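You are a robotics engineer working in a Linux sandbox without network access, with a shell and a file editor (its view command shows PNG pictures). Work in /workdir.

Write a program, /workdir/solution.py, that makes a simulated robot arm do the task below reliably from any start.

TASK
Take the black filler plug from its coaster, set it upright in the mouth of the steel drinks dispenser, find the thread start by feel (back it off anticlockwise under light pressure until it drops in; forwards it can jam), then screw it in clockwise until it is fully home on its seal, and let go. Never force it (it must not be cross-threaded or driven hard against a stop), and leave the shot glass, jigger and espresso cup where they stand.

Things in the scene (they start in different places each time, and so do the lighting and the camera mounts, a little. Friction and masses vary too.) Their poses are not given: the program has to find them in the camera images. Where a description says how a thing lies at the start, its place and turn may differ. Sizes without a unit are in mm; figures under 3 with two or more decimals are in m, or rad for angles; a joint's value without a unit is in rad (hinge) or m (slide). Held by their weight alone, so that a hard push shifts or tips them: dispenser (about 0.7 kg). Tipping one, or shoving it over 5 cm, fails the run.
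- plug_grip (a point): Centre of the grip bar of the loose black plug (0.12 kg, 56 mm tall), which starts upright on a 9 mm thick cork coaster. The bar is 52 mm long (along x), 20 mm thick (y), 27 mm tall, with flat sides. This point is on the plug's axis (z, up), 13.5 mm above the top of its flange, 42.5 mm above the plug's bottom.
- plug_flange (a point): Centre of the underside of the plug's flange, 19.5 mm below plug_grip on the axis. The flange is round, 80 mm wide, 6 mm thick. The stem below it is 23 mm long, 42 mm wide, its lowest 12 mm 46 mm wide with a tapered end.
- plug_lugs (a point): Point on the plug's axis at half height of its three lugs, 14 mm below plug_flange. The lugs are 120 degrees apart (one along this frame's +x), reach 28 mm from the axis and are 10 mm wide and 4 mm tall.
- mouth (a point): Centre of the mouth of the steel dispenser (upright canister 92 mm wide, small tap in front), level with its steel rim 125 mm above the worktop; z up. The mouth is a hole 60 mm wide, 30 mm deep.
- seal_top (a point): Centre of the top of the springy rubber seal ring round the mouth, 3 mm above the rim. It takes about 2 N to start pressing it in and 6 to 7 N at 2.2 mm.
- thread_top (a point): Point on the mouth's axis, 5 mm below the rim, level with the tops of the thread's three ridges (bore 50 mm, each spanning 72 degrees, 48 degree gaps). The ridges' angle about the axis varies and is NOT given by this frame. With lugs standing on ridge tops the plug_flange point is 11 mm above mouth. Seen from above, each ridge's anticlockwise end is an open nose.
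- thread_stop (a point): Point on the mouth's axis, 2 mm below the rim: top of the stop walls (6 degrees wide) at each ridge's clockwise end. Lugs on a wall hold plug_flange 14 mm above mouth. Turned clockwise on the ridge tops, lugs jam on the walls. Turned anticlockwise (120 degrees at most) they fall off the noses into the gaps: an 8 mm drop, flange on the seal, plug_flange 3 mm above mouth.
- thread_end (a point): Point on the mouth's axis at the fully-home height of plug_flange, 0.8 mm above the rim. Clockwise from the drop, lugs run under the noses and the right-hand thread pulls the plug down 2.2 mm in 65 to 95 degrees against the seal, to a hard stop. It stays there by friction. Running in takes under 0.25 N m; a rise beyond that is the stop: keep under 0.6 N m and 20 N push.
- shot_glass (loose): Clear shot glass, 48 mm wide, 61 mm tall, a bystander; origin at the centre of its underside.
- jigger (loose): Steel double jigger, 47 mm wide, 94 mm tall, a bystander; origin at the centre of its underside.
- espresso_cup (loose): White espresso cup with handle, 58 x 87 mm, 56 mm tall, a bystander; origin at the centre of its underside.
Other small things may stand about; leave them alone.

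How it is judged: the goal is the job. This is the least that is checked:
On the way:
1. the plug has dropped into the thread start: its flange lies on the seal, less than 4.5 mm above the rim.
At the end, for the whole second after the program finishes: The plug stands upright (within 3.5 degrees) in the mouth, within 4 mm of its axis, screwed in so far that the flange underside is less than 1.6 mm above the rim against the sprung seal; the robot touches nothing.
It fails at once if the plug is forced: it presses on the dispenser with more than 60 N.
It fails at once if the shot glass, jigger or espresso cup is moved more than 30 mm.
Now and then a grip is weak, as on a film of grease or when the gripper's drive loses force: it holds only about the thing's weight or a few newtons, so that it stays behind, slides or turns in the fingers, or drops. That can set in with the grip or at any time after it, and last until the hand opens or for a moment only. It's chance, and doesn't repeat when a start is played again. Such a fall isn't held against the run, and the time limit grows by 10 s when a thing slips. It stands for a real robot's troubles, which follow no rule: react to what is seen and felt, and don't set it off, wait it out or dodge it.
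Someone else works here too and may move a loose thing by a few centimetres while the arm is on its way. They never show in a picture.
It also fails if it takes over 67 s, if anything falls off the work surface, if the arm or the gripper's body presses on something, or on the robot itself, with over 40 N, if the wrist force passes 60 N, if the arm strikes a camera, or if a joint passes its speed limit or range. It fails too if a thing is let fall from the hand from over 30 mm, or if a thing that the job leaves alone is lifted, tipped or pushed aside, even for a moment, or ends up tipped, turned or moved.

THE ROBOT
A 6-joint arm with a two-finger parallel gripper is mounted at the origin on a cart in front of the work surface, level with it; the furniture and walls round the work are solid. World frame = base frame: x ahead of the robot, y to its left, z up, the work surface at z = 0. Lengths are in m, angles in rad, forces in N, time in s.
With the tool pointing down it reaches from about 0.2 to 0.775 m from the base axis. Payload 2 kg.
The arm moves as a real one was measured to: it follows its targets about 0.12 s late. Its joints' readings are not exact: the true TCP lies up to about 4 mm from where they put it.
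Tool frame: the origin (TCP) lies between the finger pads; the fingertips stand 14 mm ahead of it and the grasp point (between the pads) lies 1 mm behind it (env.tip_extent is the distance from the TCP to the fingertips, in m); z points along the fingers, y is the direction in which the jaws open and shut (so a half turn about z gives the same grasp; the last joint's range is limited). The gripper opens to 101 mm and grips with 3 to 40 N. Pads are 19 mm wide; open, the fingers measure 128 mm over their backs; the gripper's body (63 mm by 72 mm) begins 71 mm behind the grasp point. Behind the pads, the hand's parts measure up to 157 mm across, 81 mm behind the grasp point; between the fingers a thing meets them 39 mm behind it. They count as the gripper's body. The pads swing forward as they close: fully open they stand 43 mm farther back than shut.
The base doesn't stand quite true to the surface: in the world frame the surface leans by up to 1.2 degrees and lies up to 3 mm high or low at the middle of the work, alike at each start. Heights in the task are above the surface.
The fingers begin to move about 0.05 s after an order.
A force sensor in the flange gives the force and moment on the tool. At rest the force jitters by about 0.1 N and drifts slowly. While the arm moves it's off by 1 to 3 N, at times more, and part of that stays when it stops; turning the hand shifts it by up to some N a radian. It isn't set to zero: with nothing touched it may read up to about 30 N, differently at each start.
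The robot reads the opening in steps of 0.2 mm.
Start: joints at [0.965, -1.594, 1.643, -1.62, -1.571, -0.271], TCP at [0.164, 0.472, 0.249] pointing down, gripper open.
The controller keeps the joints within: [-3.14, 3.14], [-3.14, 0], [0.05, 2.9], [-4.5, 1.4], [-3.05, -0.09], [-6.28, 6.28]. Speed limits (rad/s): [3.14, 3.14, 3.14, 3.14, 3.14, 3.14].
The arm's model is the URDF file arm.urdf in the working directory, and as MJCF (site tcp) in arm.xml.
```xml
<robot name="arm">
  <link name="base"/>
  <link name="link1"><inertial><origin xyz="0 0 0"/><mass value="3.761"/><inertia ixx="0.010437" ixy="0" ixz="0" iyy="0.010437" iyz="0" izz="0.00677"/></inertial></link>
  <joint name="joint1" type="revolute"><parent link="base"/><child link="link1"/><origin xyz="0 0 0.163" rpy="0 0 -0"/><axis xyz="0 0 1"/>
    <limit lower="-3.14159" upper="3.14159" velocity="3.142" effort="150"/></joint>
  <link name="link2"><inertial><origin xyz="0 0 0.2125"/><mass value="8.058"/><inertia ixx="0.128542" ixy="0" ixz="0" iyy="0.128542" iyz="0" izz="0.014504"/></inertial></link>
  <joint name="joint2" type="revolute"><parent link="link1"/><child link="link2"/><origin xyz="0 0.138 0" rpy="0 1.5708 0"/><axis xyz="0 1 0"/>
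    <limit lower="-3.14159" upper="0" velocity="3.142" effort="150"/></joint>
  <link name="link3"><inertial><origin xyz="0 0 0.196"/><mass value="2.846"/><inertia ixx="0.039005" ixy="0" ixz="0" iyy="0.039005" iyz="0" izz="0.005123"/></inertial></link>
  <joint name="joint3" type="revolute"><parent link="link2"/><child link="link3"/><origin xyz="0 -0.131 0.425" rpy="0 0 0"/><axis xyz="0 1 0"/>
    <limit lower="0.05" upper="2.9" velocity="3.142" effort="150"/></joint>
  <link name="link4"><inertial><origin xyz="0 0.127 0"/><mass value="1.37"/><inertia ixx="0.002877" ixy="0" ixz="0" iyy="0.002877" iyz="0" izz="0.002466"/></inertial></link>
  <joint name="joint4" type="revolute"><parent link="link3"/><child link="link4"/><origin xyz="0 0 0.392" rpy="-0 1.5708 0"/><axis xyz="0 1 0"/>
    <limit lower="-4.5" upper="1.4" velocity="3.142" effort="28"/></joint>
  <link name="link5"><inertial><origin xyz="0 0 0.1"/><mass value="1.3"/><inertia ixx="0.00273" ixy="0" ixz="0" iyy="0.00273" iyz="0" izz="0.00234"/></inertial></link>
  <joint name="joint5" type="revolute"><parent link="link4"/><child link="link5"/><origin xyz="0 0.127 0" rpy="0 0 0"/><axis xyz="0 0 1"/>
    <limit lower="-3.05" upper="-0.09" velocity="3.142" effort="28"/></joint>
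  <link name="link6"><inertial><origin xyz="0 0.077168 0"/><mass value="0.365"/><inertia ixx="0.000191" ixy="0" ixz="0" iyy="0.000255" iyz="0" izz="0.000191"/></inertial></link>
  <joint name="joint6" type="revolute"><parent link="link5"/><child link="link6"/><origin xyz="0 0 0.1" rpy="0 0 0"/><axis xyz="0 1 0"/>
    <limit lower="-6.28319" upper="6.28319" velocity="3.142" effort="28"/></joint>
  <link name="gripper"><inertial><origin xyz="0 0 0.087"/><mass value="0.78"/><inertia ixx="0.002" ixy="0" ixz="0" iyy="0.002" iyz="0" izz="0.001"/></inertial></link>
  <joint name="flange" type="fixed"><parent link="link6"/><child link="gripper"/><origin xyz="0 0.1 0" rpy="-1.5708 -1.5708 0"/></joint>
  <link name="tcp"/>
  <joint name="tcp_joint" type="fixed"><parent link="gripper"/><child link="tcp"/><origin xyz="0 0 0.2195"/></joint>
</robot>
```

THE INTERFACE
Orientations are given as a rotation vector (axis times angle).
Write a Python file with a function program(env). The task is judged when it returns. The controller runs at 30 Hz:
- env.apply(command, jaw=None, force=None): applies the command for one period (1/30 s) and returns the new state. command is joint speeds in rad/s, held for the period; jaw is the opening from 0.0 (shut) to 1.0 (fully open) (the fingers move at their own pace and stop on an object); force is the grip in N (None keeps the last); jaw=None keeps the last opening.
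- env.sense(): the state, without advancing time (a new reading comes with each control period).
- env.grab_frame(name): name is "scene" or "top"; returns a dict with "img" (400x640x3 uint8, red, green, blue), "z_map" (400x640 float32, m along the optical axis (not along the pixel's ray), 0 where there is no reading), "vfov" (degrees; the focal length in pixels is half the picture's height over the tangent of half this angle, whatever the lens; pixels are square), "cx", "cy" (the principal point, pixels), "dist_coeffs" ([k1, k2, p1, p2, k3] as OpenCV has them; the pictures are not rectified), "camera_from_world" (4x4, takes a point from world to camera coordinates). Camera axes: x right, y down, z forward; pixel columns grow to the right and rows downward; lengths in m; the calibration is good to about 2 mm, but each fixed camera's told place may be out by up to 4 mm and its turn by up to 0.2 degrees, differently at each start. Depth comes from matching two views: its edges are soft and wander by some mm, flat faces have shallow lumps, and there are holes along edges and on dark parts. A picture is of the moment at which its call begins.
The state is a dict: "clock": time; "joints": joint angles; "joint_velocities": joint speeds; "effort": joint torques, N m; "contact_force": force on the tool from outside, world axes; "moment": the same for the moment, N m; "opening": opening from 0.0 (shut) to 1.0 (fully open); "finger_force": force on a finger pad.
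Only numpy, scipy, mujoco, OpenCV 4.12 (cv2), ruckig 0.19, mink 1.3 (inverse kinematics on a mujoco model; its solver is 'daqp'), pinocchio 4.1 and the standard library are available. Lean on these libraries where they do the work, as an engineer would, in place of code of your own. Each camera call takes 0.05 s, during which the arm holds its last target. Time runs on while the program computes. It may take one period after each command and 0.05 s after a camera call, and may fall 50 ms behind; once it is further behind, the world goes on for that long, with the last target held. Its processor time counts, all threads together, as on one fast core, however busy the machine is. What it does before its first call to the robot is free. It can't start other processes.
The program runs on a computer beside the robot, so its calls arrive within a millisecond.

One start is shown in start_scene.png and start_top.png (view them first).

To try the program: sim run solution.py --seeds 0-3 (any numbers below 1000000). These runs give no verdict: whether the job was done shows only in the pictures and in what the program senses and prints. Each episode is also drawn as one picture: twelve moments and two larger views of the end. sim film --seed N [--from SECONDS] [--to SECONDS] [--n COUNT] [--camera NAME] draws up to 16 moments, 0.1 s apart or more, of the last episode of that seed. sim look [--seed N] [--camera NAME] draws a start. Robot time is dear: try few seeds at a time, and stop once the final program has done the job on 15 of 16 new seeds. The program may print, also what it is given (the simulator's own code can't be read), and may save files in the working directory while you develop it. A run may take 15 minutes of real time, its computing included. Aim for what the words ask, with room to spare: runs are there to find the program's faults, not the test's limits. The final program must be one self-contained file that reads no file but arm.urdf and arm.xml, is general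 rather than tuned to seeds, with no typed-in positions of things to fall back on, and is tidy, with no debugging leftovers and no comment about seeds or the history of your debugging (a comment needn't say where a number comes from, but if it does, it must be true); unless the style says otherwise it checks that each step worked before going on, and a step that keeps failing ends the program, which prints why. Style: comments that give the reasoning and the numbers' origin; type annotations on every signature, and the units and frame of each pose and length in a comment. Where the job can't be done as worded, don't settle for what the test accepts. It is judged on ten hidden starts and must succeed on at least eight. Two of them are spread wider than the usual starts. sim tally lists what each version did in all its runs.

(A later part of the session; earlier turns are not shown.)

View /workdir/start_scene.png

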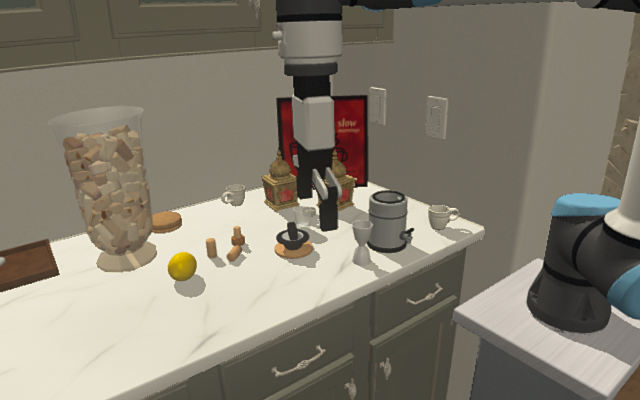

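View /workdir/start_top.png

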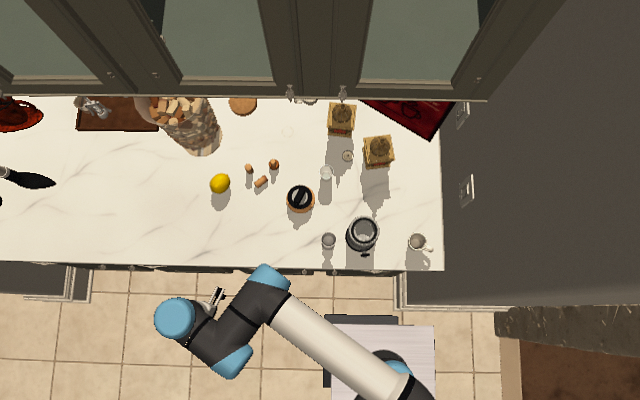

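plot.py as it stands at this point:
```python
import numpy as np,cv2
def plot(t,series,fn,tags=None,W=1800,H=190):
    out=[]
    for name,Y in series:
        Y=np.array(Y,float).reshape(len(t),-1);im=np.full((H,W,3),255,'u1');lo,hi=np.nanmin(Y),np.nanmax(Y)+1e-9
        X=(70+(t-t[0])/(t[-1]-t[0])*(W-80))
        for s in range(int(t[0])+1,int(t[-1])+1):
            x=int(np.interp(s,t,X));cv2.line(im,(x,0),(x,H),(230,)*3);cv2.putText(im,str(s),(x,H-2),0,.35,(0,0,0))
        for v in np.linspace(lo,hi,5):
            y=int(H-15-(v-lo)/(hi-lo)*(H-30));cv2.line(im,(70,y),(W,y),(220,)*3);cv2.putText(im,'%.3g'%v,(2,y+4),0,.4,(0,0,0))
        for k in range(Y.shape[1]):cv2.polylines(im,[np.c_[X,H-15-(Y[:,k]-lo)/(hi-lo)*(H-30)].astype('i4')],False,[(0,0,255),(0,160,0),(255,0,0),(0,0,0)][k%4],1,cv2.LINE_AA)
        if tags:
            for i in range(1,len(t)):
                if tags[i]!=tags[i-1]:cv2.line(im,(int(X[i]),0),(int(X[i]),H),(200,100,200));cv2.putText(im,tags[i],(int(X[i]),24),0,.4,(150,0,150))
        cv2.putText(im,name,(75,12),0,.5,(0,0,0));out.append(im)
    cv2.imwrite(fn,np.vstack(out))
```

```bash
cd /workdir; cat > solution.py <<'E'
"""Screw the filler plug into the drinks dispenser.

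The top camera finds the plug and the mouth. The side ("scene") camera, which still sees them
when the arm is overhead, checks that they have not been moved and lines the held plug up with
the mouth. The rest is done by feel: land, back off until the lugs drop, run in to the stop.

Units are m, rad, N and s. Unless a comment says otherwise, positions are in the TABLE frame:
the robot's base frame, tilted and raised so that the worktop is z = 0. A "pose" is
[x, y, z, yaw, pitch, roll] of the TCP in that frame; the tool points straight down when pitch
and roll are 0, yaw is the heading of its x axis (along the gripped bar), anticlockwise from
above, and pitch turns it about the direction in which the jaws close.
"""
from __future__ import annotations

from collections import deque
from collections.abc import Callable
from dataclasses import dataclass
from typing import Any

import cv2
import mink
import mujoco
import numpy as np
import ruckig
from scipy import ndimage, optimize
from scipy.spatial.transform import Rotation

Array = np.ndarray
Arc = tuple[float, float, float, float, int]

DT = 1 / 30  # control period, s
UP = np.array([0.0, 0.0, 1.0])

# Sizes from the task sheet, m.
COASTER = 0.009  # thickness
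STEM = 0.023  # length below the flange
FLANGE = 0.006  # thickness
FLANGE_RADIUS = 0.040
BAR_HEIGHT = 0.027
BAR_WIDTH = 0.020
RIM = 0.125  # above the worktop
JAW_SPAN = 0.101  # fully open
# Heights of the flange's underside above the rim, from the task sheet, m.
ON_WALL, ON_RIDGE, ON_SEAL, HOME = 0.014, 0.011, 0.003, 0.0008
# Radii measured in rectified top-camera pictures, m.
INLAY_RADIUS = 0.026  # light disc on the flange, crossed by the bar
SEAL_INNER, SEAL_OUTER = 0.032, 0.039

# Outlines in the side view, as arcs mirrored about the line of sight: (radius in m, height in m
# above the flange's underside or the rim, first and last angle in degrees from the side nearest
# the camera, +1 if dark inside and light outside). Parts that the fingers hide are left out.
PLUG_OUTLINE: list[Arc] = [(FLANGE_RADIUS, FLANGE, 90, 135, 1), (FLANGE_RADIUS, 0.0, 45, 90, 1),
                           (0.021, -STEM, 0, 65, 1), (INLAY_RADIUS, FLANGE, 0, 60, -1)]
SEAL_OUTLINE: list[Arc] = [(SEAL_OUTER, ON_SEAL, 90, 180, 1), (SEAL_OUTER, 0.0, 0, 90, 1),
                           (SEAL_INNER, ON_SEAL, 0, 90, -1), (SEAL_INNER, 0.0, 90, 150, -1)]
CLEAR_MATCH = 0.72  # outlines in plain view scored 0.8 to 1.0 in trials, misfits up to 0.65

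JAW_READY = 0.044  # m; 12 mm to spare each side of the bar, fingertips still over the flange
GRIP = 35.0  # N; across 19 mm pads that resists 0.66 N m, well over the torque of the stop
# The pads swing on an arc (43 mm back over the 101 mm stroke, so a radius of about 55 mm), m.
TIP_BACK_READY, TIP_BACK_GRIPPING = 0.006, 0.0015
TIP_GAP = 0.001  # m above the flange when gripping: even a slippery grip can then push down
TRAVEL_HEIGHT = 0.19  # m, TCP; the fingertips clear the dispenser by 5 cm
HOVER = 0.050  # m, flange above the rim; the side camera sees the seal under the stem

LIGHT_PUSH = 3.0  # N, while feeling for the thread start
RUN_PUSH = 7.0  # N; just what the seal takes, so that the thread runs unloaded
SNUG_PUSH = 15.0  # N; holds the dispenser on the worktop while the stop is confirmed
STOP_TORQUE = 0.25  # N m; running in takes less (task sheet)


class Failure(Exception):
    """A step did not work; the message says why."""


class Slip(Failure):
    """The grip has gone weak or the plug has left the fingers."""


# ------------------------------------------------------------------------------------- vision

class View:
    """A few averaged frames of one camera, with its geometry in a chosen frame."""

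    def __init__(self, env: Any, name: str, world_from_frame: Array, count: int = 2) -> None:
        self.frames = [env.grab_frame(name) for _ in range(count)]
        first = self.frames[0]
        self.focal = first["img"].shape[0] / 2 / np.tan(np.radians(first["vfov"]) / 2)  # px
        self.matrix = np.array([[self.focal, 0, first["cx"]], [0, self.focal, first["cy"]], [0, 0, 1]])
        self.distortion = np.asarray(first["dist_coeffs"], float)
        # The brightest channel keeps black parts apart from dark red or brown backgrounds.
        self.light = np.mean([f["img"].max(axis=2) for f in self.frames], axis=0).astype(np.float32)
        self.refer_to(world_from_frame)

    def refer_to(self, world_from_frame: Array) -> None:
        """Work in the frame given by this 4x4 transform from now on."""
        self.extrinsic = np.asarray(self.frames[0]["camera_from_world"]) @ world_from_frame
        self.eye = np.linalg.inv(self.extrinsic)[:3, 3]  # camera centre, m

    def project(self, points: Array) -> Array:
        """Pixels (column, row) of points (..., 3) in m."""
        local = points.reshape(-1, 3) @ self.extrinsic[:3, :3].T + self.extrinsic[:3, 3]
        pixels, _ = cv2.projectPoints(local, np.zeros(3), np.zeros(3), self.matrix, self.distortion)
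        return pixels.reshape(*points.shape[:-1], 2)

    def light_at(self, xy: Array, z: float) -> Array:
        """Brightness seen at points xy (..., 2) on the level z, all in m."""
        pixels = self.project(np.insert(xy, 2, z, axis=-1))
        return ndimage.map_coordinates(self.light, [pixels[..., 1], pixels[..., 0]], order=1, mode="nearest")

    def cloud(self) -> Array:
        """The point (m) that each pixel sees; NaN where there is no depth."""
        depths = np.array([f["z_map"] for f in self.frames])
        seen = (depths > 0).sum(axis=0)
        depth = depths.sum(axis=0) / np.where(seen > 0, seen, np.nan)
        pixels = np.indices(depth.shape, float)[::-1].reshape(2, -1).T
        rays = cv2.undistortPoints(pixels[:, None].copy(), self.matrix, self.distortion)[:, 0]
        rays = np.insert(rays, 2, 1.0, axis=1) @ self.extrinsic[:3, :3]
        return self.eye + rays.reshape(*depth.shape, 3) * depth[..., None]

    def across(self, point: Array) -> Array:
        """Unit vectors (2x3), rightward and downward in the picture, across the ray to a point."""
        ray = (point - self.eye) / np.linalg.norm(point - self.eye)
        right = np.cross(ray, UP) / np.linalg.norm(np.cross(ray, UP))
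        return np.array([right, np.cross(ray, right)])


def fit_worktop(cloud: Array) -> Array:
    """Coefficients (a, b, c) of the worktop z = a x + b y + c, in the cloud's frame and in m."""
    points = cloud[::2, ::2].reshape(-1, 3)
    # Within the arm's reach, beyond its cart, and as near z = 0 as a 1.2 degree lean allows.
    points = points[(abs(points[:, 2]) < 0.025) & (points[:, 0] > 0.3) & (np.hypot(*points[:, :2].T) < 0.775)]
    if len(points) < 500:
        raise Failure("the worktop is not in view")
    for _ in range(5):
        design = np.insert(points[:, :2], 2, 1.0, axis=1)
        plane = np.linalg.lstsq(design, points[:, 2], rcond=None)[0]
        error = points[:, 2] - design @ plane
        points = points[abs(error) < 2.5 * error.std()]
    return plane


def table_frame(plane: Array) -> Array:
    """The 4x4 transform world_from_table for worktop coefficients in the world frame."""
    transform = np.eye(4)
    transform[:3, :3] = Rotation.from_rotvec([plane[1], -plane[0], 0.0]).as_matrix()
    transform[2, 3] = plane[2]
    return transform


class Plan:
    """The top camera's picture resampled as a map of the reachable worktop."""

    CELL = 0.002  # m
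    CORNER = np.array([0.2, -0.7])  # m; x and y of cell (0, 0)
    SIZE = (290, 700)  # cells along x and y

    def __init__(self, view: View) -> None:
        self.view = view
        cloud = view.cloud()
        # Heights are taken from the worktop as this camera sees it, which cancels its mounting error.
        plane = fit_worktop(cloud)
        self.height = (cloud[..., 2] - cloud[..., :2] @ plane[:2] - plane[2]).astype(np.float32)

    def level(self, z: float) -> tuple[Array, Array]:
        """Maps of brightness and of height (m), free of parallax for things on the level z (m)."""
        cell_to_point = np.array([[self.CELL, 0, self.CORNER[0]], [0, self.CELL, self.CORNER[1]],
                                  [0, 0, z], [0, 0, 1]])
        homography = self.view.extrinsic[:3] @ cell_to_point
        maps = cv2.initUndistortRectifyMap(self.view.matrix, self.view.distortion, np.linalg.inv(homography),
                                           np.eye(3), self.SIZE, cv2.CV_32FC1)
        return cv2.remap(self.view.light, *maps, cv2.INTER_LINEAR), cv2.remap(self.height, *maps, cv2.INTER_NEAREST)

    def ring_mean(self, image: Array, inner: float, outer: float) -> Array:
        """For each cell, the mean of a map over the ring between two radii (m)."""
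        steps = np.arange(-25, 26) * self.CELL
        radius = np.hypot(*np.meshgrid(steps, steps))
        kernel = ((radius >= inner) & (radius < outer)).astype(np.float32)
        return cv2.filter2D(image.astype(np.float32), -1, kernel / kernel.sum())

    def peak(self, score: Array) -> Array:
        """x and y (m) of a map's best cell."""
        return self.CORNER + self.CELL * np.array(np.unravel_index(score.argmax(), score.shape)[::-1])

    def fit_circle(self, xy: Array, z: float, radius: float, sign: int) -> tuple[Array, float]:
        """Refine the centre xy of a circular edge on the level z (m); sign is +1 if dark inside.

        Returns the centre and the share of the circumference on which the edge was found.
        """
        angles = np.linspace(0, 2 * np.pi, 90, endpoint=False)
        spokes = np.column_stack([np.cos(angles), np.sin(angles)])
        offsets = np.linspace(-0.005, 0.005, 41)  # m; a pixel is about 3 mm here
        for _ in range(3):
            profiles = self.view.light_at(xy + spokes[:, None] * (radius + offsets)[:, None], z)
            slope = sign * ndimage.gaussian_filter1d(profiles, 5, axis=1, order=1, mode="nearest")
            edge, strength = offsets[slope.argmax(axis=1)], slope.max(axis=1)
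            good = (strength > 0.35 * np.percentile(strength, 75)) & (abs(edge) < 0.0044)
            if good.sum() < 20:
                return xy, 0.0
            design, target = np.insert(spokes[good], 2, 1.0, axis=1), edge[good]
            fit = optimize.least_squares(lambda p: design @ p - target, np.zeros(3), loss="cauchy", f_scale=0.0007)
            xy, radius = xy + fit.x[:2], radius + fit.x[2]
        return xy, float((abs(fit.fun) < 0.0012).sum() / len(angles))

    def find_mouth(self) -> Array | None:
        """Centre of the mouth (m): a dark ring in a bright one at rim height, round a 30 mm hole."""
        z = RIM + ON_SEAL / 2
        light, height = self.level(z)
        score = (self.ring_mean(abs(height - RIM) < 0.014, 0.031, 0.042)
                 * self.ring_mean(abs(height - (RIM - 0.028)) < 0.014, 0.0, 0.018)
                 * (self.ring_mean(light, 0.040, 0.045) - self.ring_mean(light, SEAL_INNER, SEAL_OUTER)))
        xy, share = self.fit_circle(self.peak(score), z, SEAL_OUTER, 1)
        return np.append(xy, RIM) if score.max() > 20 and share > 0.6 else None

    def find_plug(self, undersides: list[float]) -> tuple[Array, float] | None:
        """Centre of the upright plug's flange underside (m) and the heading of its bar (rad).

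        undersides lists the heights (m) at which the flange may be.
        """
        best = None
        for underside in undersides:
            z = underside + FLANGE
            light, height = self.level(z)
            # A dark ring round a light inlay. Black parts have holes in depth, which must not count against it.
            ring, inlay = self.ring_mean(light, 0.029, 0.038), self.ring_mean(light, 0.016, INLAY_RADIUS)
            score = (self.ring_mean(~(abs(height - z - 0.007) > 0.027), 0.0, 0.036)
                     * self.ring_mean(light < 110, 0.029, 0.038) * (inlay - ring))
            xy, share = self.fit_circle(self.peak(score), z, INLAY_RADIUS, -1)
            heading, likeness = self.fit_bar(xy, z)
            misfit = abs(self.flange_height(xy, z, heading) - z)
            print("   plug?", underside, xy.round(4), round(score.max()), round(share, 2), round(likeness, 2), round(self.flange_height(xy, z, heading), 4))  # DEV
            if score.max() > 15 and share > 0.35 and likeness > 0.75 and (best is None or misfit < best[0]):
                best = misfit, np.append(xy, underside), heading
        return None if best is None else best[1:]

    def fit_bar(self, xy: Array, z: float) -> tuple[float, float]:
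        """Heading (rad) of the bar over the inlay centred at xy, z (m), and the fit's correlation."""
        steps = np.arange(-0.025, 0.0251, 0.001)
        spots = np.dstack(np.meshgrid(steps, steps)).reshape(-1, 2)
        spots = spots[np.hypot(*spots.T) < INLAY_RADIUS - 0.001]
        seen = self.view.light_at(xy + spots, z)
        ray = self.view.eye - np.append(xy, z)
        lean = ray[:2] / ray[2] * BAR_HEIGHT / 2  # seen at a slant, the bar hides more on its far side
        headings = np.radians(np.arange(180))
        normals = np.array([-np.sin(headings), np.cos(headings)])
        outside = abs((spots + lean) @ normals) - BAR_WIDTH / 2 - abs(lean @ normals)
        likeness = np.corrcoef(seen, np.clip(outside / 0.004 + 0.5, 0, 1).T)[0, 1:]
        return float(headings[likeness.argmax()]), float(likeness.max())

    def flange_height(self, xy: Array, z: float, heading: float) -> float:
        """Measured height (m) of the flange's top on both sides of the bar, expected at xy, z."""
        along, side = np.meshgrid(np.linspace(-0.015, 0.015, 11), [-0.029, -0.026, -0.023, 0.023, 0.026, 0.029])
        spots = np.column_stack([along.ravel(), side.ravel(), np.zeros(along.size)])
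        pixels = self.view.project(np.append(xy, z) + Rotation.from_euler("z", heading).apply(spots))
        heights = ndimage.map_coordinates(self.height, [pixels[:, 1], pixels[:, 0]], order=0)
        return float(np.nanmedian(heights)) if np.isfinite(heights).any() else z


def match_outline(view: View, outline: list[Arc], centre: Array, turn: Rotation | None = None,
                  reach: float = 0.05) -> tuple[Array, float]:
    """Slide an outline, expected at centre (m) and turned from upright by turn, over the picture.

    Returns where it fits best within reach, as a shift (m) along view.across(centre), and a
    score that is 1 when a strong edge runs along all of it.
    """
    turn = turn or Rotation.identity()
    toward = turn.inv().apply(view.eye - centre)
    pixels, normals = [], []
    for radius, z, first, last, sign in outline:
        for degrees in (np.arange(first, last + 1, 3), np.arange(-last, 1 - first, 3)):
            angles = np.arctan2(toward[1], toward[0]) + np.radians(degrees)
            circle = np.column_stack([radius * np.cos(angles), radius * np.sin(angles), np.full(len(angles), z)])
            pixels.append(view.project(centre + turn.apply(circle)))
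            tangent = np.gradient(pixels[-1], axis=0)
            normals.append(sign * tangent[:, ::-1] * [-1, 1] / np.hypot(*tangent.T)[:, None])
    pixels, normals = np.vstack(pixels), np.vstack(normals)
    # The square root and tanh stop a few very bright edges from outvoting the rest.
    slopes = cv2.merge([cv2.Sobel(np.sqrt(view.light), -1, *order) / 8 for order in ((1, 0), (0, 1))])
    per_metre = (view.project(centre + 0.001 * view.across(centre)) - view.project(centre)) / 0.001  # px
    best = np.zeros(2)
    for span, step in ((reach, 0.002), (0.002, 0.0002)):
        steps = np.arange(-span, span + step / 2, step)
        shifts = best + np.dstack(np.meshgrid(steps, steps)).reshape(-1, 2)
        spots = (pixels + (shifts @ per_metre)[:, None]).astype(np.float32)
        scores = np.tanh((cv2.remap(slopes, spots, None, cv2.INTER_CUBIC) * normals).sum(axis=2)).mean(axis=1)
        best = shifts[scores.argmax()]
    return best, float(scores.max())


# ---------------------------------------------------------------------------------------- arm

class Arm:
    """Cartesian motion and a sense of touch on top of the joint-speed interface."""

    DOWN = Rotation.from_euler("x", np.pi)
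    # Last joint, fitted to its torque in free motion: rotor inertia (kg m^2) and drag (N m s).
    WRIST_INERTIA, WRIST_DRAG = 0.22, 0.067

    def __init__(self, env: Any, world_from_table: Array) -> None:
        self.env = env
        self.world_from_table = mink.SE3.from_matrix(world_from_table)
        self.axes = world_from_table[:3, :3]
        self.model = mujoco.MjModel.from_xml_path("arm.xml")
        self.state = env.sense()
        self.target = mink.Configuration(self.model, self.state["joints"].copy())
        self.actual = mink.Configuration(self.model, self.state["joints"].copy())
        self.task = mink.FrameTask("tcp", "site", position_cost=1.0, orientation_cost=1.0)
        self.limits = [mink.ConfigurationLimit(self.model),
                       mink.VelocityLimit(self.model, {f"joint{i}": 2.6 for i in range(1, 7)})]  # of 3.14 rad/s
        self.history = deque([self.state] * 3, maxlen=3)
        self.loads: deque[Array] = deque(maxlen=5)
        self.zero = np.zeros(6)
        self.watch: Callable[[], None] | None = None  # called after each period; may raise
        self.pose = self.measured_pose()  # the commanded pose
        self.velocity = np.zeros(6)  # its rate of change

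    def measured_pose(self) -> Array:
        """The pose according to the joint readings."""
        tcp = self.world_from_table.inverse() @ self.actual.get_transform_frame_to_world("tcp", "site")
        turn = Rotation.from_matrix(tcp.rotation().as_matrix()) * self.DOWN.inv()
        return np.concatenate([tcp.translation(), turn.as_euler("ZYX")])

    @property
    def opening(self) -> float:
        """Gap between the pads, m."""
        return self.state["opening"] * JAW_SPAN

    @property
    def load(self) -> Array:
        """Force (N) and moment about the TCP (N m) on the tool since the last tare, table axes."""
        return self.loads[-1] - self.zero

    def read_load(self) -> Array:
        """The untared load, from the joint torques; valid while the arm moves slowly and smoothly.

        The flange sensor's zero shifts as the hand turns by as much as the forces to be felt here;
        the torques' zero does not.
        """
        mujoco.mj_forward(self.model, self.actual.data)
        torque = self.actual.data.qfrc_bias - self.state["effort"]
        before, middle, now = (state["joints"][5] for state in self.history)
        torque[5] = (self.WRIST_INERTIA * (before - 2 * middle + now) / DT ** 2
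                     + self.WRIST_DRAG * (now - before) / (2 * DT) - self.history[1]["effort"][5])
        jacobian = np.zeros((6, 6))
        mujoco.mj_jacSite(self.model, self.actual.data, jacobian[:3], jacobian[3:], self.model.site("tcp").id)
        return (np.linalg.solve(jacobian.T, torque).reshape(2, 3) @ self.axes).ravel()

    def step(self, pose: Array, jaw: float | None = None) -> None:
        """Command a pose, and optionally a gap between the pads (m), for one period."""
        self.velocity, self.pose = (pose - self.pose) / DT, pose.copy()
        turn = mink.SO3.from_matrix((Rotation.from_euler("ZYX", pose[3:]) * self.DOWN).as_matrix())
        self.task.set_target(self.world_from_table @ mink.SE3.from_rotation_and_translation(turn, pose[:3]))
        speeds = mink.solve_ik(self.target, [self.task], DT, "daqp", damping=1e-8, limits=self.limits)
        self.target.integrate_inplace(speeds, DT)
        self.state = self.env.apply(speeds, jaw=None if jaw is None else jaw / JAW_SPAN, force=GRIP)
        self.history.append(self.state)
        self.actual.update(self.state["joints"])
        self.loads.append(self.read_load())
        if self.watch:
            self.watch()

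    def wait(self, duration: float, jaw: float | None = None) -> None:
        """Hold the pose for a duration (s), optionally with a new gap between the pads (m)."""
        for _ in range(round(duration / DT)):
            self.step(self.pose, jaw)

    def settle(self) -> None:
        """Let the arm, which runs 0.12 s late, come to rest."""
        self.wait(0.3)

    def tare(self) -> None:
        """Take the present load as zero. Nothing may be touched."""
        self.wait(0.45)
        self.zero = np.mean(self.loads, axis=0)

    def move(self, pose: Array, jaw: float | None = None, pace: float = 1.0) -> None:
        """Go to a pose in a straight line, jerk-limited; pace scales the linear acceleration."""
        request = ruckig.InputParameter(6)
        request.current_position, request.current_velocity = self.pose, self.velocity
        request.target_position = pose
        request.max_velocity = [0.45] * 3 + [2.0, 0.6, 0.6]
        request.max_acceleration = [1.2 * pace] * 3 + [6.0, 2.0, 2.0]
        request.max_jerk = [10.0 * pace] * 3 + [50.0, 20.0, 20.0]
        request.synchronization = ruckig.Synchronization.Phase
        path = ruckig.Trajectory(6)
        ruckig.Ruckig(6).calculate(request, path)
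        felt = self.state["contact_force"]
        for tick in range(1, int(path.duration / DT) + 2):
            self.step(np.array(path.at_time(min(tick * DT, path.duration))[0]), jaw)
            # The sensor's zero wanders by up to some 15 N on a long move; the limit is 40 N.
            if (self.state["contact_force"] - felt)[2] > 25:
                raise Failure("the hand ran into something")
        self.velocity = np.zeros(6)

    def move_to_height(self, z: float, jaw: float | None = None, pace: float = 1.0) -> None:
        """Go straight up or down to the TCP height z (m)."""
        self.move(np.concatenate([self.pose[:2], [z], self.pose[3:]]), jaw, pace)

    def nearest_yaw(self, heading: float) -> float:
        """The yaw (rad) along a heading or its reverse that is the shorter turn away."""
        yaw = self.pose[3] + (heading - self.pose[3] + np.pi / 2) % np.pi - np.pi / 2
        # The last joint turns against the yaw; keep 3 rad of its range in hand for the screwing.
        joint = self.target.q[5] - (yaw - self.pose[3])
        return yaw + np.pi * np.sign(joint) if abs(joint) > 3.0 else yaw

    def feel_down(self, floor: float) -> float | None:
        """Sink until something is touched: the TCP's height then (m), or None on reaching floor (m)."""
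        speed = 0.0
        while self.pose[2] > floor:
            speed = min(speed + 0.04 * DT, 0.008)  # the lag turns 8 mm/s into a touch of about 10 N
            self.step(self.pose - [0, 0, speed * DT, 0, 0, 0])
            if self.load[2] > 1.2:
                return float(self.measured_pose()[2])
        return None


# ---------------------------------------------------------------------------------------- job

@dataclass
class Hold:
    """How the plug sits in the hand."""

    # From the TCP to the centre of the flange's underside, m, in table axes turned by the yaw.
    lever: Array
    heading: float  # yaw at which it was picked up, rad
    sound: bool = True  # False once it has been seen or felt to slip


class Job:
    """The steps of the task, and what is known so far about the scene."""

    def __init__(self, env: Any) -> None:
        self.env = env
        top, side = View(env, "top", np.eye(4), 3), View(env, "scene", np.eye(4))
        self.world_from_table = table_frame((fit_worktop(top.cloud()) + fit_worktop(side.cloud())) / 2)
        top.refer_to(self.world_from_table)
        side.refer_to(self.world_from_table)
        self.arm = Arm(env, self.world_from_table)
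        self.start_pose = self.arm.pose.copy()
        plan = Plan(top)
        # Centre of the mouth, and the plug's flange and heading, where the top camera puts them.
        self.mouth = plan.find_mouth()
        self.plug = plan.find_plug([COASTER + STEM])
        if self.mouth is None or self.plug is None:
            raise Failure("the top camera does not show both the plug and the dispenser's mouth")
        # How far from there the side camera sees a thing that has not moved (m, across its ray).
        self.side_shift: Array | None = None
        self.note_side_shift(side)
        self.worktop_z: float | None = None  # the worktop's height as the arm feels it, m
        self.axis = self.mouth[:2].copy()  # x and y of the mouth's axis as the arm must aim at it, m
        self.hold: Hold | None = None
        self.tip_reach = env.tip_extent  # m

    def say(self, text: str) -> None:
        print(f"{self.arm.state['clock']:5.1f} s  {text}")

    def view(self, name: str) -> View:
        return View(self.env, name, self.world_from_table)

    # Finding and picking up the plug

    def note_side_shift(self, side: View) -> None:
        """Record how the two cameras disagree about the mouth, if the side one has it in plain view."""
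        shift, score = match_outline(side, SEAL_OUTLINE, self.mouth, reach=0.016)
        if score > 0.85 and self.side_shift is None:
            self.side_shift = shift

    def plug_is_in_place(self) -> bool:
        """Whether the side camera confirms that the plug is where the top camera last saw it."""
        side = self.view("scene")
        self.note_side_shift(side)
        shift, score = match_outline(side, PLUG_OUTLINE, self.plug[0], reach=0.016)
        self.say(f"   side plug {shift * 1e3} {score:.2f} ref {self.side_shift}")  # DEV
        # Undisturbed, plug and mouth agree to 2 mm; 15 mm along the line of sight shows as 5 mm.
        return score > CLEAR_MATCH and self.side_shift is not None and np.linalg.norm(shift - self.side_shift) < 0.003

    def look_again(self) -> None:
        """Draw the empty hand back out of the top camera's way and find plug and mouth afresh."""
        arm = self.arm
        arm.move_to_height(max(arm.pose[2], TRAVEL_HEIGHT), JAW_READY)
        near_base = 0.28 * arm.pose[:2] / np.linalg.norm(arm.pose[:2])
        for xy in (near_base, self.start_pose[:2]):
            arm.move(np.array([*xy, arm.pose[2], arm.pose[3], 0, 0]))
            arm.settle()
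            plan = Plan(self.view("top"))
            mouth = plan.find_mouth()
            if mouth is not None:
                self.mouth, self.side_shift = mouth, None
                self.note_side_shift(self.view("scene"))
            in_mouth = [RIM + ON_SEAL, RIM + ON_RIDGE] if mouth is None else []
            self.plug = plan.find_plug([STEM, COASTER + STEM] + in_mouth)
            if self.plug is not None:
                return
        raise Failure("no upright plug is to be seen")

    def reach_for_plug(self) -> None:
        """Bring the open fingers to just above the bar."""
        arm = self.arm
        flange, heading = self.plug
        above_bar = flange[2] + FLANGE + BAR_HEIGHT + self.tip_reach + 0.006
        arm.move(np.array([*flange[:2], max(TRAVEL_HEIGHT, above_bar), arm.nearest_yaw(heading), 0, 0]), JAW_READY)
        arm.move_to_height(above_bar)
        arm.settle()

    def grip_bar(self, underside: float, doubt: float) -> float:
        """Feel for the flange with the open fingertips, then grip the bar as low as it can be.

        underside is the flange's expected height and doubt how far out that may be (m). Returns
        its height as felt (m).
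        """
        arm = self.arm
        tcp_above = FLANGE + self.tip_reach - TIP_BACK_READY
        arm.move_to_height(underside + tcp_above + doubt)
        arm.tare()
        touch = arm.feel_down(underside + tcp_above - doubt)
        if touch is None:
            raise Failure("the fingertips did not meet the flange")
        arm.move_to_height(touch + TIP_BACK_READY - TIP_BACK_GRIPPING + TIP_GAP)
        arm.wait(0.15)
        arm.wait(0.5, jaw=0.0)
        if abs(arm.opening - BAR_WIDTH) > 0.003:
            raise Failure(f"the jaws closed to {arm.opening * 1000:.0f} mm, not on the bar")
        felt = touch - tcp_above
        self.hold = Hold(np.array([0.0, 0.0, felt - arm.pose[2]]), arm.pose[3])
        return felt

    def pick_up(self, looked_twice: bool) -> None:
        """Grip the plug. Someone may move it as the hand comes, so check from close by first."""
        self.reach_for_plug()
        if not looked_twice and not self.plug_is_in_place():
            self.say("the plug is hidden or has been moved: looking again")
            self.look_again()
            self.reach_for_plug()
        underside = self.plug[0][2]
        felt = self.grip_bar(underside, 0.008 if self.worktop_z is None else 0.012)
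        if self.worktop_z is None:
            self.worktop_z = felt - underside
        self.say(f"gripped; the worktop feels {self.worktop_z * 1000:+.1f} mm from where it was seen")

    # Carrying it and lining it up

    def flange(self) -> Array:
        """Centre of the held plug's flange underside (m), by the joint readings."""
        pose = self.arm.measured_pose()
        return pose[:3] + Rotation.from_euler("z", pose[3]).apply(self.hold.lever)

    def height(self) -> float:
        """Height of the held plug's flange above the rim, m."""
        return float(self.flange()[2] - RIM - self.worktop_z)

    def pose_over_mouth(self, height: float, yaw: float) -> Array:
        """The pose that holds the plug on the mouth's axis, its flange a height (m) above the rim."""
        flange = np.append(self.axis, RIM + self.worktop_z + height)
        return np.concatenate([flange - Rotation.from_euler("z", yaw).apply(self.hold.lever), [yaw], self.arm.pose[4:]])

    def check_held(self) -> None:
        if self.arm.opening < BAR_WIDTH - 0.005:
            raise Slip("the plug has left the fingers")

    def follow_mouth(self, side: View) -> Array:
        """Update the mouth if it has been moved; returns the seal's shift in the side view (m)."""
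        shift, score = match_outline(side, SEAL_OUTLINE, self.mouth)
        self.say(f"   side seal {shift * 1e3} {score:.2f}")  # DEV
        if score < CLEAR_MATCH - 0.1:
            raise Failure("the side camera does not show the mouth")
        if self.side_shift is not None and np.linalg.norm(shift - self.side_shift) > 0.0015:
            ray = self.mouth + (shift - self.side_shift) @ side.across(self.mouth) - side.eye
            moved = side.eye + ray * (RIM - side.eye[2]) / ray[2] - self.mouth
            self.say(f"the dispenser has been moved by {np.linalg.norm(moved) * 1000:.0f} mm")
            self.mouth = self.mouth + moved
            return self.side_shift
        return shift

    def carry_and_align(self) -> None:
        """Take the plug over the mouth and measure how it must be held to go in.

        The cameras and the arm are each some mm out and the mouth leaves 2 mm. Seeing plug and
        seal in one picture cancels those errors; two looks a quarter turn apart also tell where
        along the bar the fingers have it, so that it can be turned about its own axis.
        """
        arm = self.arm
        sight = self.mouth - self.view("scene").eye
        yaw = arm.nearest_yaw(np.arctan2(sight[1], sight[0]) + np.pi / 4)
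        self.axis = self.mouth[:2].copy()
        arm.move_to_height(self.pose_over_mouth(HOVER, yaw)[2])
        rows, seen = [], []
        for look_yaw in (yaw, yaw - np.pi / 2):
            for _ in range(3):
                self.axis = self.mouth[:2].copy()
                arm.move(self.pose_over_mouth(HOVER, look_yaw))
                arm.settle()
                side = self.view("scene")
                seal_shift = self.follow_mouth(side)
                if np.allclose(self.axis, self.mouth[:2]):
                    break
            expected = self.mouth + HOVER * UP
            shift, score = match_outline(side, PLUG_OUTLINE, expected, reach=0.03)
            self.say(f"   side held {shift * 1e3} {score:.2f}")  # DEV
            if score < CLEAR_MATCH - 0.1:
                raise Slip("the plug does not hang upright in the fingers")
            across = side.across(expected)
            bar = np.array([np.cos(look_yaw), np.sin(look_yaw), 0.0])
            rows.append(np.column_stack([-across[:, :2], across @ bar, across @ UP]))
            seen.append(shift - seal_shift)
        # Unknowns (m): the top camera's error in x and y, the plug's offset along the bar, its
        # offset in height. Each equation is weighted by how far out it is expected to be.
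        slid = abs(np.mean(seen, axis=0)[1]) > 0.004
        rows.append(np.eye(4))
        # The plug was gripped off centre by that same camera error.
        rows.append([[np.cos(self.hold.heading), np.sin(self.hold.heading), -1.0, 0.0]])
        spread = np.array([0.0005] * 4 + [0.004, 0.004, 0.01, 0.02 if slid else 0.001, 0.01 if slid else 0.0012])
        target = np.concatenate([*seen, np.zeros(5)])
        found = np.linalg.lstsq(np.vstack(rows) / spread[:, None], target / spread, rcond=None)[0]
        self.axis = self.mouth[:2] + found[:2]
        self.hold.lever += [found[2], 0.0, found[3] if slid else 0.0]
        self.hold.sound &= not slid
        self.say(f"lined up: corrections {np.round(found * 1000, 1)} mm (x, y, along the bar, height)")

    # Working by feel

    def comply(self, push: float, spin: float = 0.0) -> None:
        """One period of pressing down with push (N) and turning about the plug's axis at spin (rad/s)."""
        arm = self.arm
        force = arm.load[:3]
        # The arm gives about 1 mm per 11 N and runs 0.15 s late: 0.45 mm/s per N settles without bouncing.
        rise = -0.007 if force[2] < 0.8 else np.clip(0.00045 * (force[2] - push), -0.004, 0.004)
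        rise = max(rise, arm.velocity[2] - 0.04 * DT)
        # Give way sideways, since some 3 N would shift the dispenser; friction alone makes up to 0.8 N.
        size = np.linalg.norm(force[:2])
        slide = force[:2] / max(size, 0.8) * np.clip(0.0008 * (size - 0.8), 0.0, 0.004)
        spin = np.clip(spin, arm.velocity[3] - 2.0 * DT, arm.velocity[3] + 2.0 * DT)
        lever = Rotation.from_euler("z", arm.pose[3]).apply(self.hold.lever)
        velocity = np.append(slide, rise) - spin * np.cross(UP, lever)
        arm.step(arm.pose + DT * np.concatenate([velocity, [spin, 0.0, 0.0]]))

    def press(self, push: float) -> float:
        """Sink until the plug rests under push (N); returns its height above the rim (m)."""
        heights: deque[float] = deque(maxlen=7)
        for _ in range(round(8 / DT)):
            self.comply(push)
            heights.append(self.height())
            if heights[-1] < -0.005:
                raise Failure("the plug met nothing where the mouth should be")
            if len(heights) == heights.maxlen and np.ptp(heights) < 0.00015 and abs(self.arm.load[2] - push) < 0.25 * push:
                return heights[-1]
        raise Failure("the plug does not come to rest")

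    def set_in_mouth(self) -> None:
        """Lower the plug into the mouth, stepping aside if it lands on the edge."""
        arm = self.arm
        arm.move(self.pose_over_mouth(STEM + ON_SEAL + 0.003, arm.pose[3]))
        for _ in range(6):
            arm.tare()
            height = self.press(LIGHT_PUSH)
            self.say(f"landed {height * 1000:.1f} mm above the rim")
            # The next place it can land, a lug on the steel rim, is 2 mm higher than on a stop wall.
            if height < ON_WALL + 0.0015:
                return
            # The moment tells on which side it stands; the mouth is on the other.
            load = np.mean(arm.loads, axis=0) - arm.zero
            depth = self.hold.lever[2] - 0.018  # of lugs and stem end below the TCP, m
            contact = (np.array([-load[4], load[3]]) + depth * load[:2]) / load[2]
            contact -= Rotation.from_euler("z", arm.pose[3]).apply(self.hold.lever)[:2]
            self.say(f"   contact {contact * 1e3}")  # DEV
            stride = 0.004 if height > STEM - 0.002 else 0.0018
            self.axis = self.flange()[:2] - stride * contact / np.linalg.norm(contact)
            arm.move_to_height(arm.pose[2] + 0.003)
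            arm.move(self.pose_over_mouth(height + 0.003, arm.pose[3]))
        raise Failure("the plug keeps landing on the edge of the mouth")

    def find_thread_start(self) -> None:
        """Back off anticlockwise under light pressure until the lugs drop and the flange is on the seal."""
        arm = self.arm
        limit = arm.pose[3] + np.radians(140)  # 120 degrees at most, and some to spare
        height = self.height()
        while height > (ON_RIDGE + ON_SEAL) / 2:
            # Stop turning as soon as it sinks: the next stop wall is only 26 degrees on.
            while self.height() > height - 0.001:
                if arm.pose[3] > limit:
                    raise Failure("the plug did not drop in a third of a turn")
                if abs(arm.load[5]) > STOP_TORQUE:
                    raise Failure("the plug binds when backed off")
                self.comply(LIGHT_PUSH, np.radians(28))
            height = self.press(LIGHT_PUSH)
            self.say(f"dropped to {height * 1000:.1f} mm above the rim")

    def screw_home(self) -> None:
        """Turn clockwise to the stop and check that the thread holds the seal down."""
        arm = self.arm
        seal = self.height()
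        start = arm.pose[3]
        torques = []
        while start - arm.pose[3] < np.radians(100):
            self.comply(RUN_PUSH, -np.radians(30))
            torques.append(arm.load[5])
            if np.mean(torques[-3:]) > STOP_TORQUE:
                break
            if start - arm.pose[3] > np.radians(60) and np.mean(torques[-4:]) > np.median(torques[10:]) + 0.05:
                break
        self.say(f"ran in {np.degrees(start - arm.pose[3]):.0f} degrees, {np.median(torques[10:]):.2f} {np.mean(torques[-4:]):.2f}")
        self.press(SNUG_PUSH)
        start = arm.pose[3]
        while start - arm.pose[3] < np.radians(15) and arm.load[5] < 0.3:
            self.comply(SNUG_PUSH, -np.radians(10))
        self.say(f"snug {np.degrees(start - arm.pose[3]):.0f} degrees, {arm.load[5]:.2f}")
        for _ in range(45):
            self.comply(1.2)
        self.say(f"unloaded: {(seal - self.height()) * 1000:.2f} mm, {arm.load[2]:.1f} N")

    def let_go(self) -> None:
        arm = self.arm
        arm.watch = None
        arm.wait(0.4, jaw=JAW_READY)
        arm.move_to_height(arm.pose[2] + 0.05)
        arm.settle()

    def run(self) -> None:
        for attempt in range(3):
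            try:
                self.pick_up(attempt > 0)
                self.arm.watch = self.check_held
                self.carry_and_align()
                self.set_in_mouth()
                self.find_thread_start()
                self.screw_home()
                self.let_go()
                return
            except Failure as trouble:
                self.say(str(trouble))
                self.let_go()
                self.look_again()
        raise Failure("three attempts did not work")


def program(env: Any) -> None:
    try:
        Job(env).run()
    except Failure as trouble:
        print(f"Stopped: {trouble}")
E
cat > wrap.py <<'E'

import pickle as _pk, os as _os
_orig=program
def program(env):
    L=[];S=[];FR=[]
    st,sy,gv=Arm.step,Job.say,View.__init__
    J=[]
    def step(self,pose,jaw=None):
        try: st(self,pose,jaw)
        finally:
            h=np.nan
            if J and J[0].hold is not None and J[0].worktop_z is not None:h=J[0].height()
            L.append(dict(self.state,x=self.pose.copy(),p=self.measured_pose(),load=self.load,raw=self.loads[-1],h=h,tag=S[-1] if S else ''))
    def say(self,t):
        if not J:J.append(self)
        if not t.startswith(' '):S.append(t[:12]+' '*(len(S)%2))
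        sy(self,t)
    def vi(self,env,name,*a,**k):
        gv(self,env,name,*a,**k);f=dict(self.frames[0]);f['z_map']=f['z_map'].astype('f2');FR.append((env.sense()['clock'],name,f))
    Arm.step,Job.say,View.__init__=step,say,vi
    np.set_printoptions(precision=4,suppress=True)
    try:_orig(env)
    finally:
        key='%d'%(abs(FR[0][2]['camera_from_world'][0,3])*1e6);print('log',key)
        _pk.dump(dict(log=L,frames=FR[:40],W=J[0].world_from_table if J else None),open('data/r_%s.pkl'%key,'wb'))
E
cat > p3.py <<'E'
import pickle,sys,numpy as np
from plot import plot
d=pickle.load(open('data/r_%s.pkl'%sys.argv[1],'rb'));t0=float(sys.argv[3]);t1=float(sys.argv[4]) if len(sys.argv)>4 else 99
L=[l for l in d['log'] if t0<=l['clock']<=t1];g=lambda k:np.array([l[k] for l in L]);W=g('load')
plot(g('clock'),[('h',np.clip(np.nan_to_num(g('h')),-.005,.02 if len(sys.argv)<6 else 1)*1e3 if len(sys.argv)<6 else g('p')[:,2]*1e3),('yaw',np.degrees(g('x')[:,3])),('xy',(g('p')[:,:2]-g('p')[-1,:2])*1e3),('Fxy',np.clip(W[:,:2],-6,6)),('Fz',np.clip(np.c_[W[:,2],g('contact_force')[:,2]-g('contact_force')[0,2]],-4,22)),('Mz',np.clip(W[:,5],-.4,.5)),('open',np.clip(g('opening')*101,0,30)),('ff',g('finger_force'))],sys.argv[2],list(g('tag')),H=170)
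E
cat > go.sh <<'E'
cat solution.py wrap.py > dev.py; sim run dev.py --seeds $1 | grep -v "drawn, picture"
E
rm data/f1_*; bash go.sh 0-3
```

```text
seed 0: ran (26.07 s, 0.28 s of it while the program computed)
  peaks (forces smoothed over 0.04 s; joint_speed as a share of its limit): {'wrist_N': 13.95, 'joint_speed': 0.82}
  printed:
       plug? 0.032 [0.4849 0.2646] 88 0.66 0.97 0.0386
      2.8 s     side plug [5.6 4.2] 0.87 ref [0.0072 0.0046]
      5.9 s  gripped; the worktop feels +0.1 mm from where it was seen
      8.3 s     side seal [7.4 4.4] 0.92
      8.3 s     side held [6.2 5. ] 0.78
     10.0 s     side seal [7.4 4.4] 0.92
     10.0 s     side held [4.6 5. ] 0.80
     10.0 s  lined up: corrections [-2.7 -0.1  1.1 -0.8] mm (x, y, along the bar, height)
     14.5 s  landed 11.2 mm above the rim
     17.0 s  dropped to 2.7 mm above the rim
     19.9 s  ran in 85 degrees, 0.06 0.12
     22.0 s  snug 15 degrees, 0.26
     23.5 s  unloaded: 1.65 mm, 1.3 N
    log 210964
seed 1: ran (27.54 s, 0.26 s of it while the program computed)
  peaks (forces smoothed over 0.04 s; joint_speed as a share of its limit): {'wrist_N': 13.72, 'joint_speed': 0.78}
  printed:
       plug? 0.032 [0.5022 0.021 ] 92 0.69 0.98 0.0394
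      3.0 s     side plug [-0.2 -3. ] 0.97 ref [ 0.0014 -0.003 ]
      5.4 s  gripped; the worktop feels +5.9 mm from where it was seen
      8.1 s     side seal [ 1.2 -3.2] 0.91
      8.1 s     side held [ 6.  -0.2] 0.83
      9.8 s     side seal [ 1.4 -3.2] 0.90
      9.8 s     side held [-4.8  0. ] 0.89
      9.8 s  lined up: corrections [ 4.8 -4.5 -7.5  0.9] mm (x, y, along the bar, height)
     18.0 s  landed 2.8 mm above the rim
     21.4 s  ran in 97 degrees, 0.04 0.10
     23.5 s  snug 15 degrees, 0.20
     25.0 s  unloaded: 2.17 mm, 1.3 N
    log 199591
seed 2: ran (35.82 s, 0.37 s of it while the program computed)
  peaks (forces smoothed over 0.04 s; joint_speed as a share of its limit): {'wrist_N': 13.79, 'joint_speed': 0.63}; upsets: ['dispenser was moved 19 mm at 16.5 s']
  printed:
       plug? 0.032 [0.4281 0.4314] 93 0.67 0.97 0.0395
      2.6 s     side plug [1.  4.4] 0.97 ref [0.0016 0.005 ]
      5.4 s  gripped; the worktop feels +2.7 mm from where it was seen
      5.9 s  the plug has left the fingers
       plug? 0.023 [0.431  0.4329] 84 0.69 0.98 0.0378
       plug? 0.032 [0.4297 0.4315] 91 0.69 0.98 0.038
     14.6 s  gripped; the worktop feels +2.7 mm from where it was seen
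     17.1 s     side seal [-2.6 -1. ] 0.87
     17.1 s  the dispenser has been moved by 19 mm
     17.9 s     side seal [2.  5.2] 0.98
     17.9 s     side held [1.6 5.4] 0.91
     19.6 s     side seal [1.8 5.2] 0.98
     19.6 s     side held [-2.8  5.4] 0.92
     19.6 s  lined up: corrections [-1.5 -2.  -2.9  0.4] mm (x, y, along the bar, height)
     23.6 s  landed 11.2 mm above the rim
     26.7 s  dropped to 2.6 mm above the rim
     29.6 s  ran in 86 degrees, 0.05 0.12
     31.8 s  snug 15 degrees, 0.22
     33.2 s  unloaded: 1.56 mm, 1.3 N
    log 210498
seed 3: ran (37.35 s, 0.37 s of it while the program computed)
  peaks (forces smoothed over 0.04 s; joint_speed as a share of its limit): {'wrist_N': 18.71, 'joint_speed': 0.82}; upsets: ['dispenser was moved 25 mm at 17.4 s']
  printed:
       plug? 0.032 [ 0.4393 -0.0484] 77 0.68 0.97 0.0371
      3.1 s     side plug [-4.4  1.8] 0.95 ref [-0.005   0.0014]
      6.5 s  gripped; the worktop feels -1.8 mm from where it was seen
      7.0 s  the plug has left the fingers
       plug? 0.023 [ 0.4388 -0.0495] 76 0.64 0.97 0.0374
       plug? 0.032 [ 0.4375 -0.048 ] 78 0.64 0.97 0.0374
     16.0 s  gripped; the worktop feels -1.8 mm from where it was seen
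     18.4 s     side seal [-16.4  10. ] 0.96
     18.4 s  the dispenser has been moved by 25 mm
     19.2 s     side seal [-4.6  1.6] 0.95
     19.2 s     side held [-2.8  1.2] 0.73
     20.9 s     side seal [-4.6  1.6] 0.95
     20.9 s     side held [0.8 1. ] 0.71
     20.9 s  lined up: corrections [2.6 2.5 2.6 0.1] mm (x, y, along the bar, height)
     24.8 s  landed 12.3 mm above the rim
     28.2 s  dropped to 3.9 mm above the rim
     31.2 s  ran in 85 degrees, 0.05 0.11
     33.3 s  snug 15 degrees, 0.25
     34.8 s  unloaded: 1.87 mm, 1.3 N
    log 205323
4 run
```

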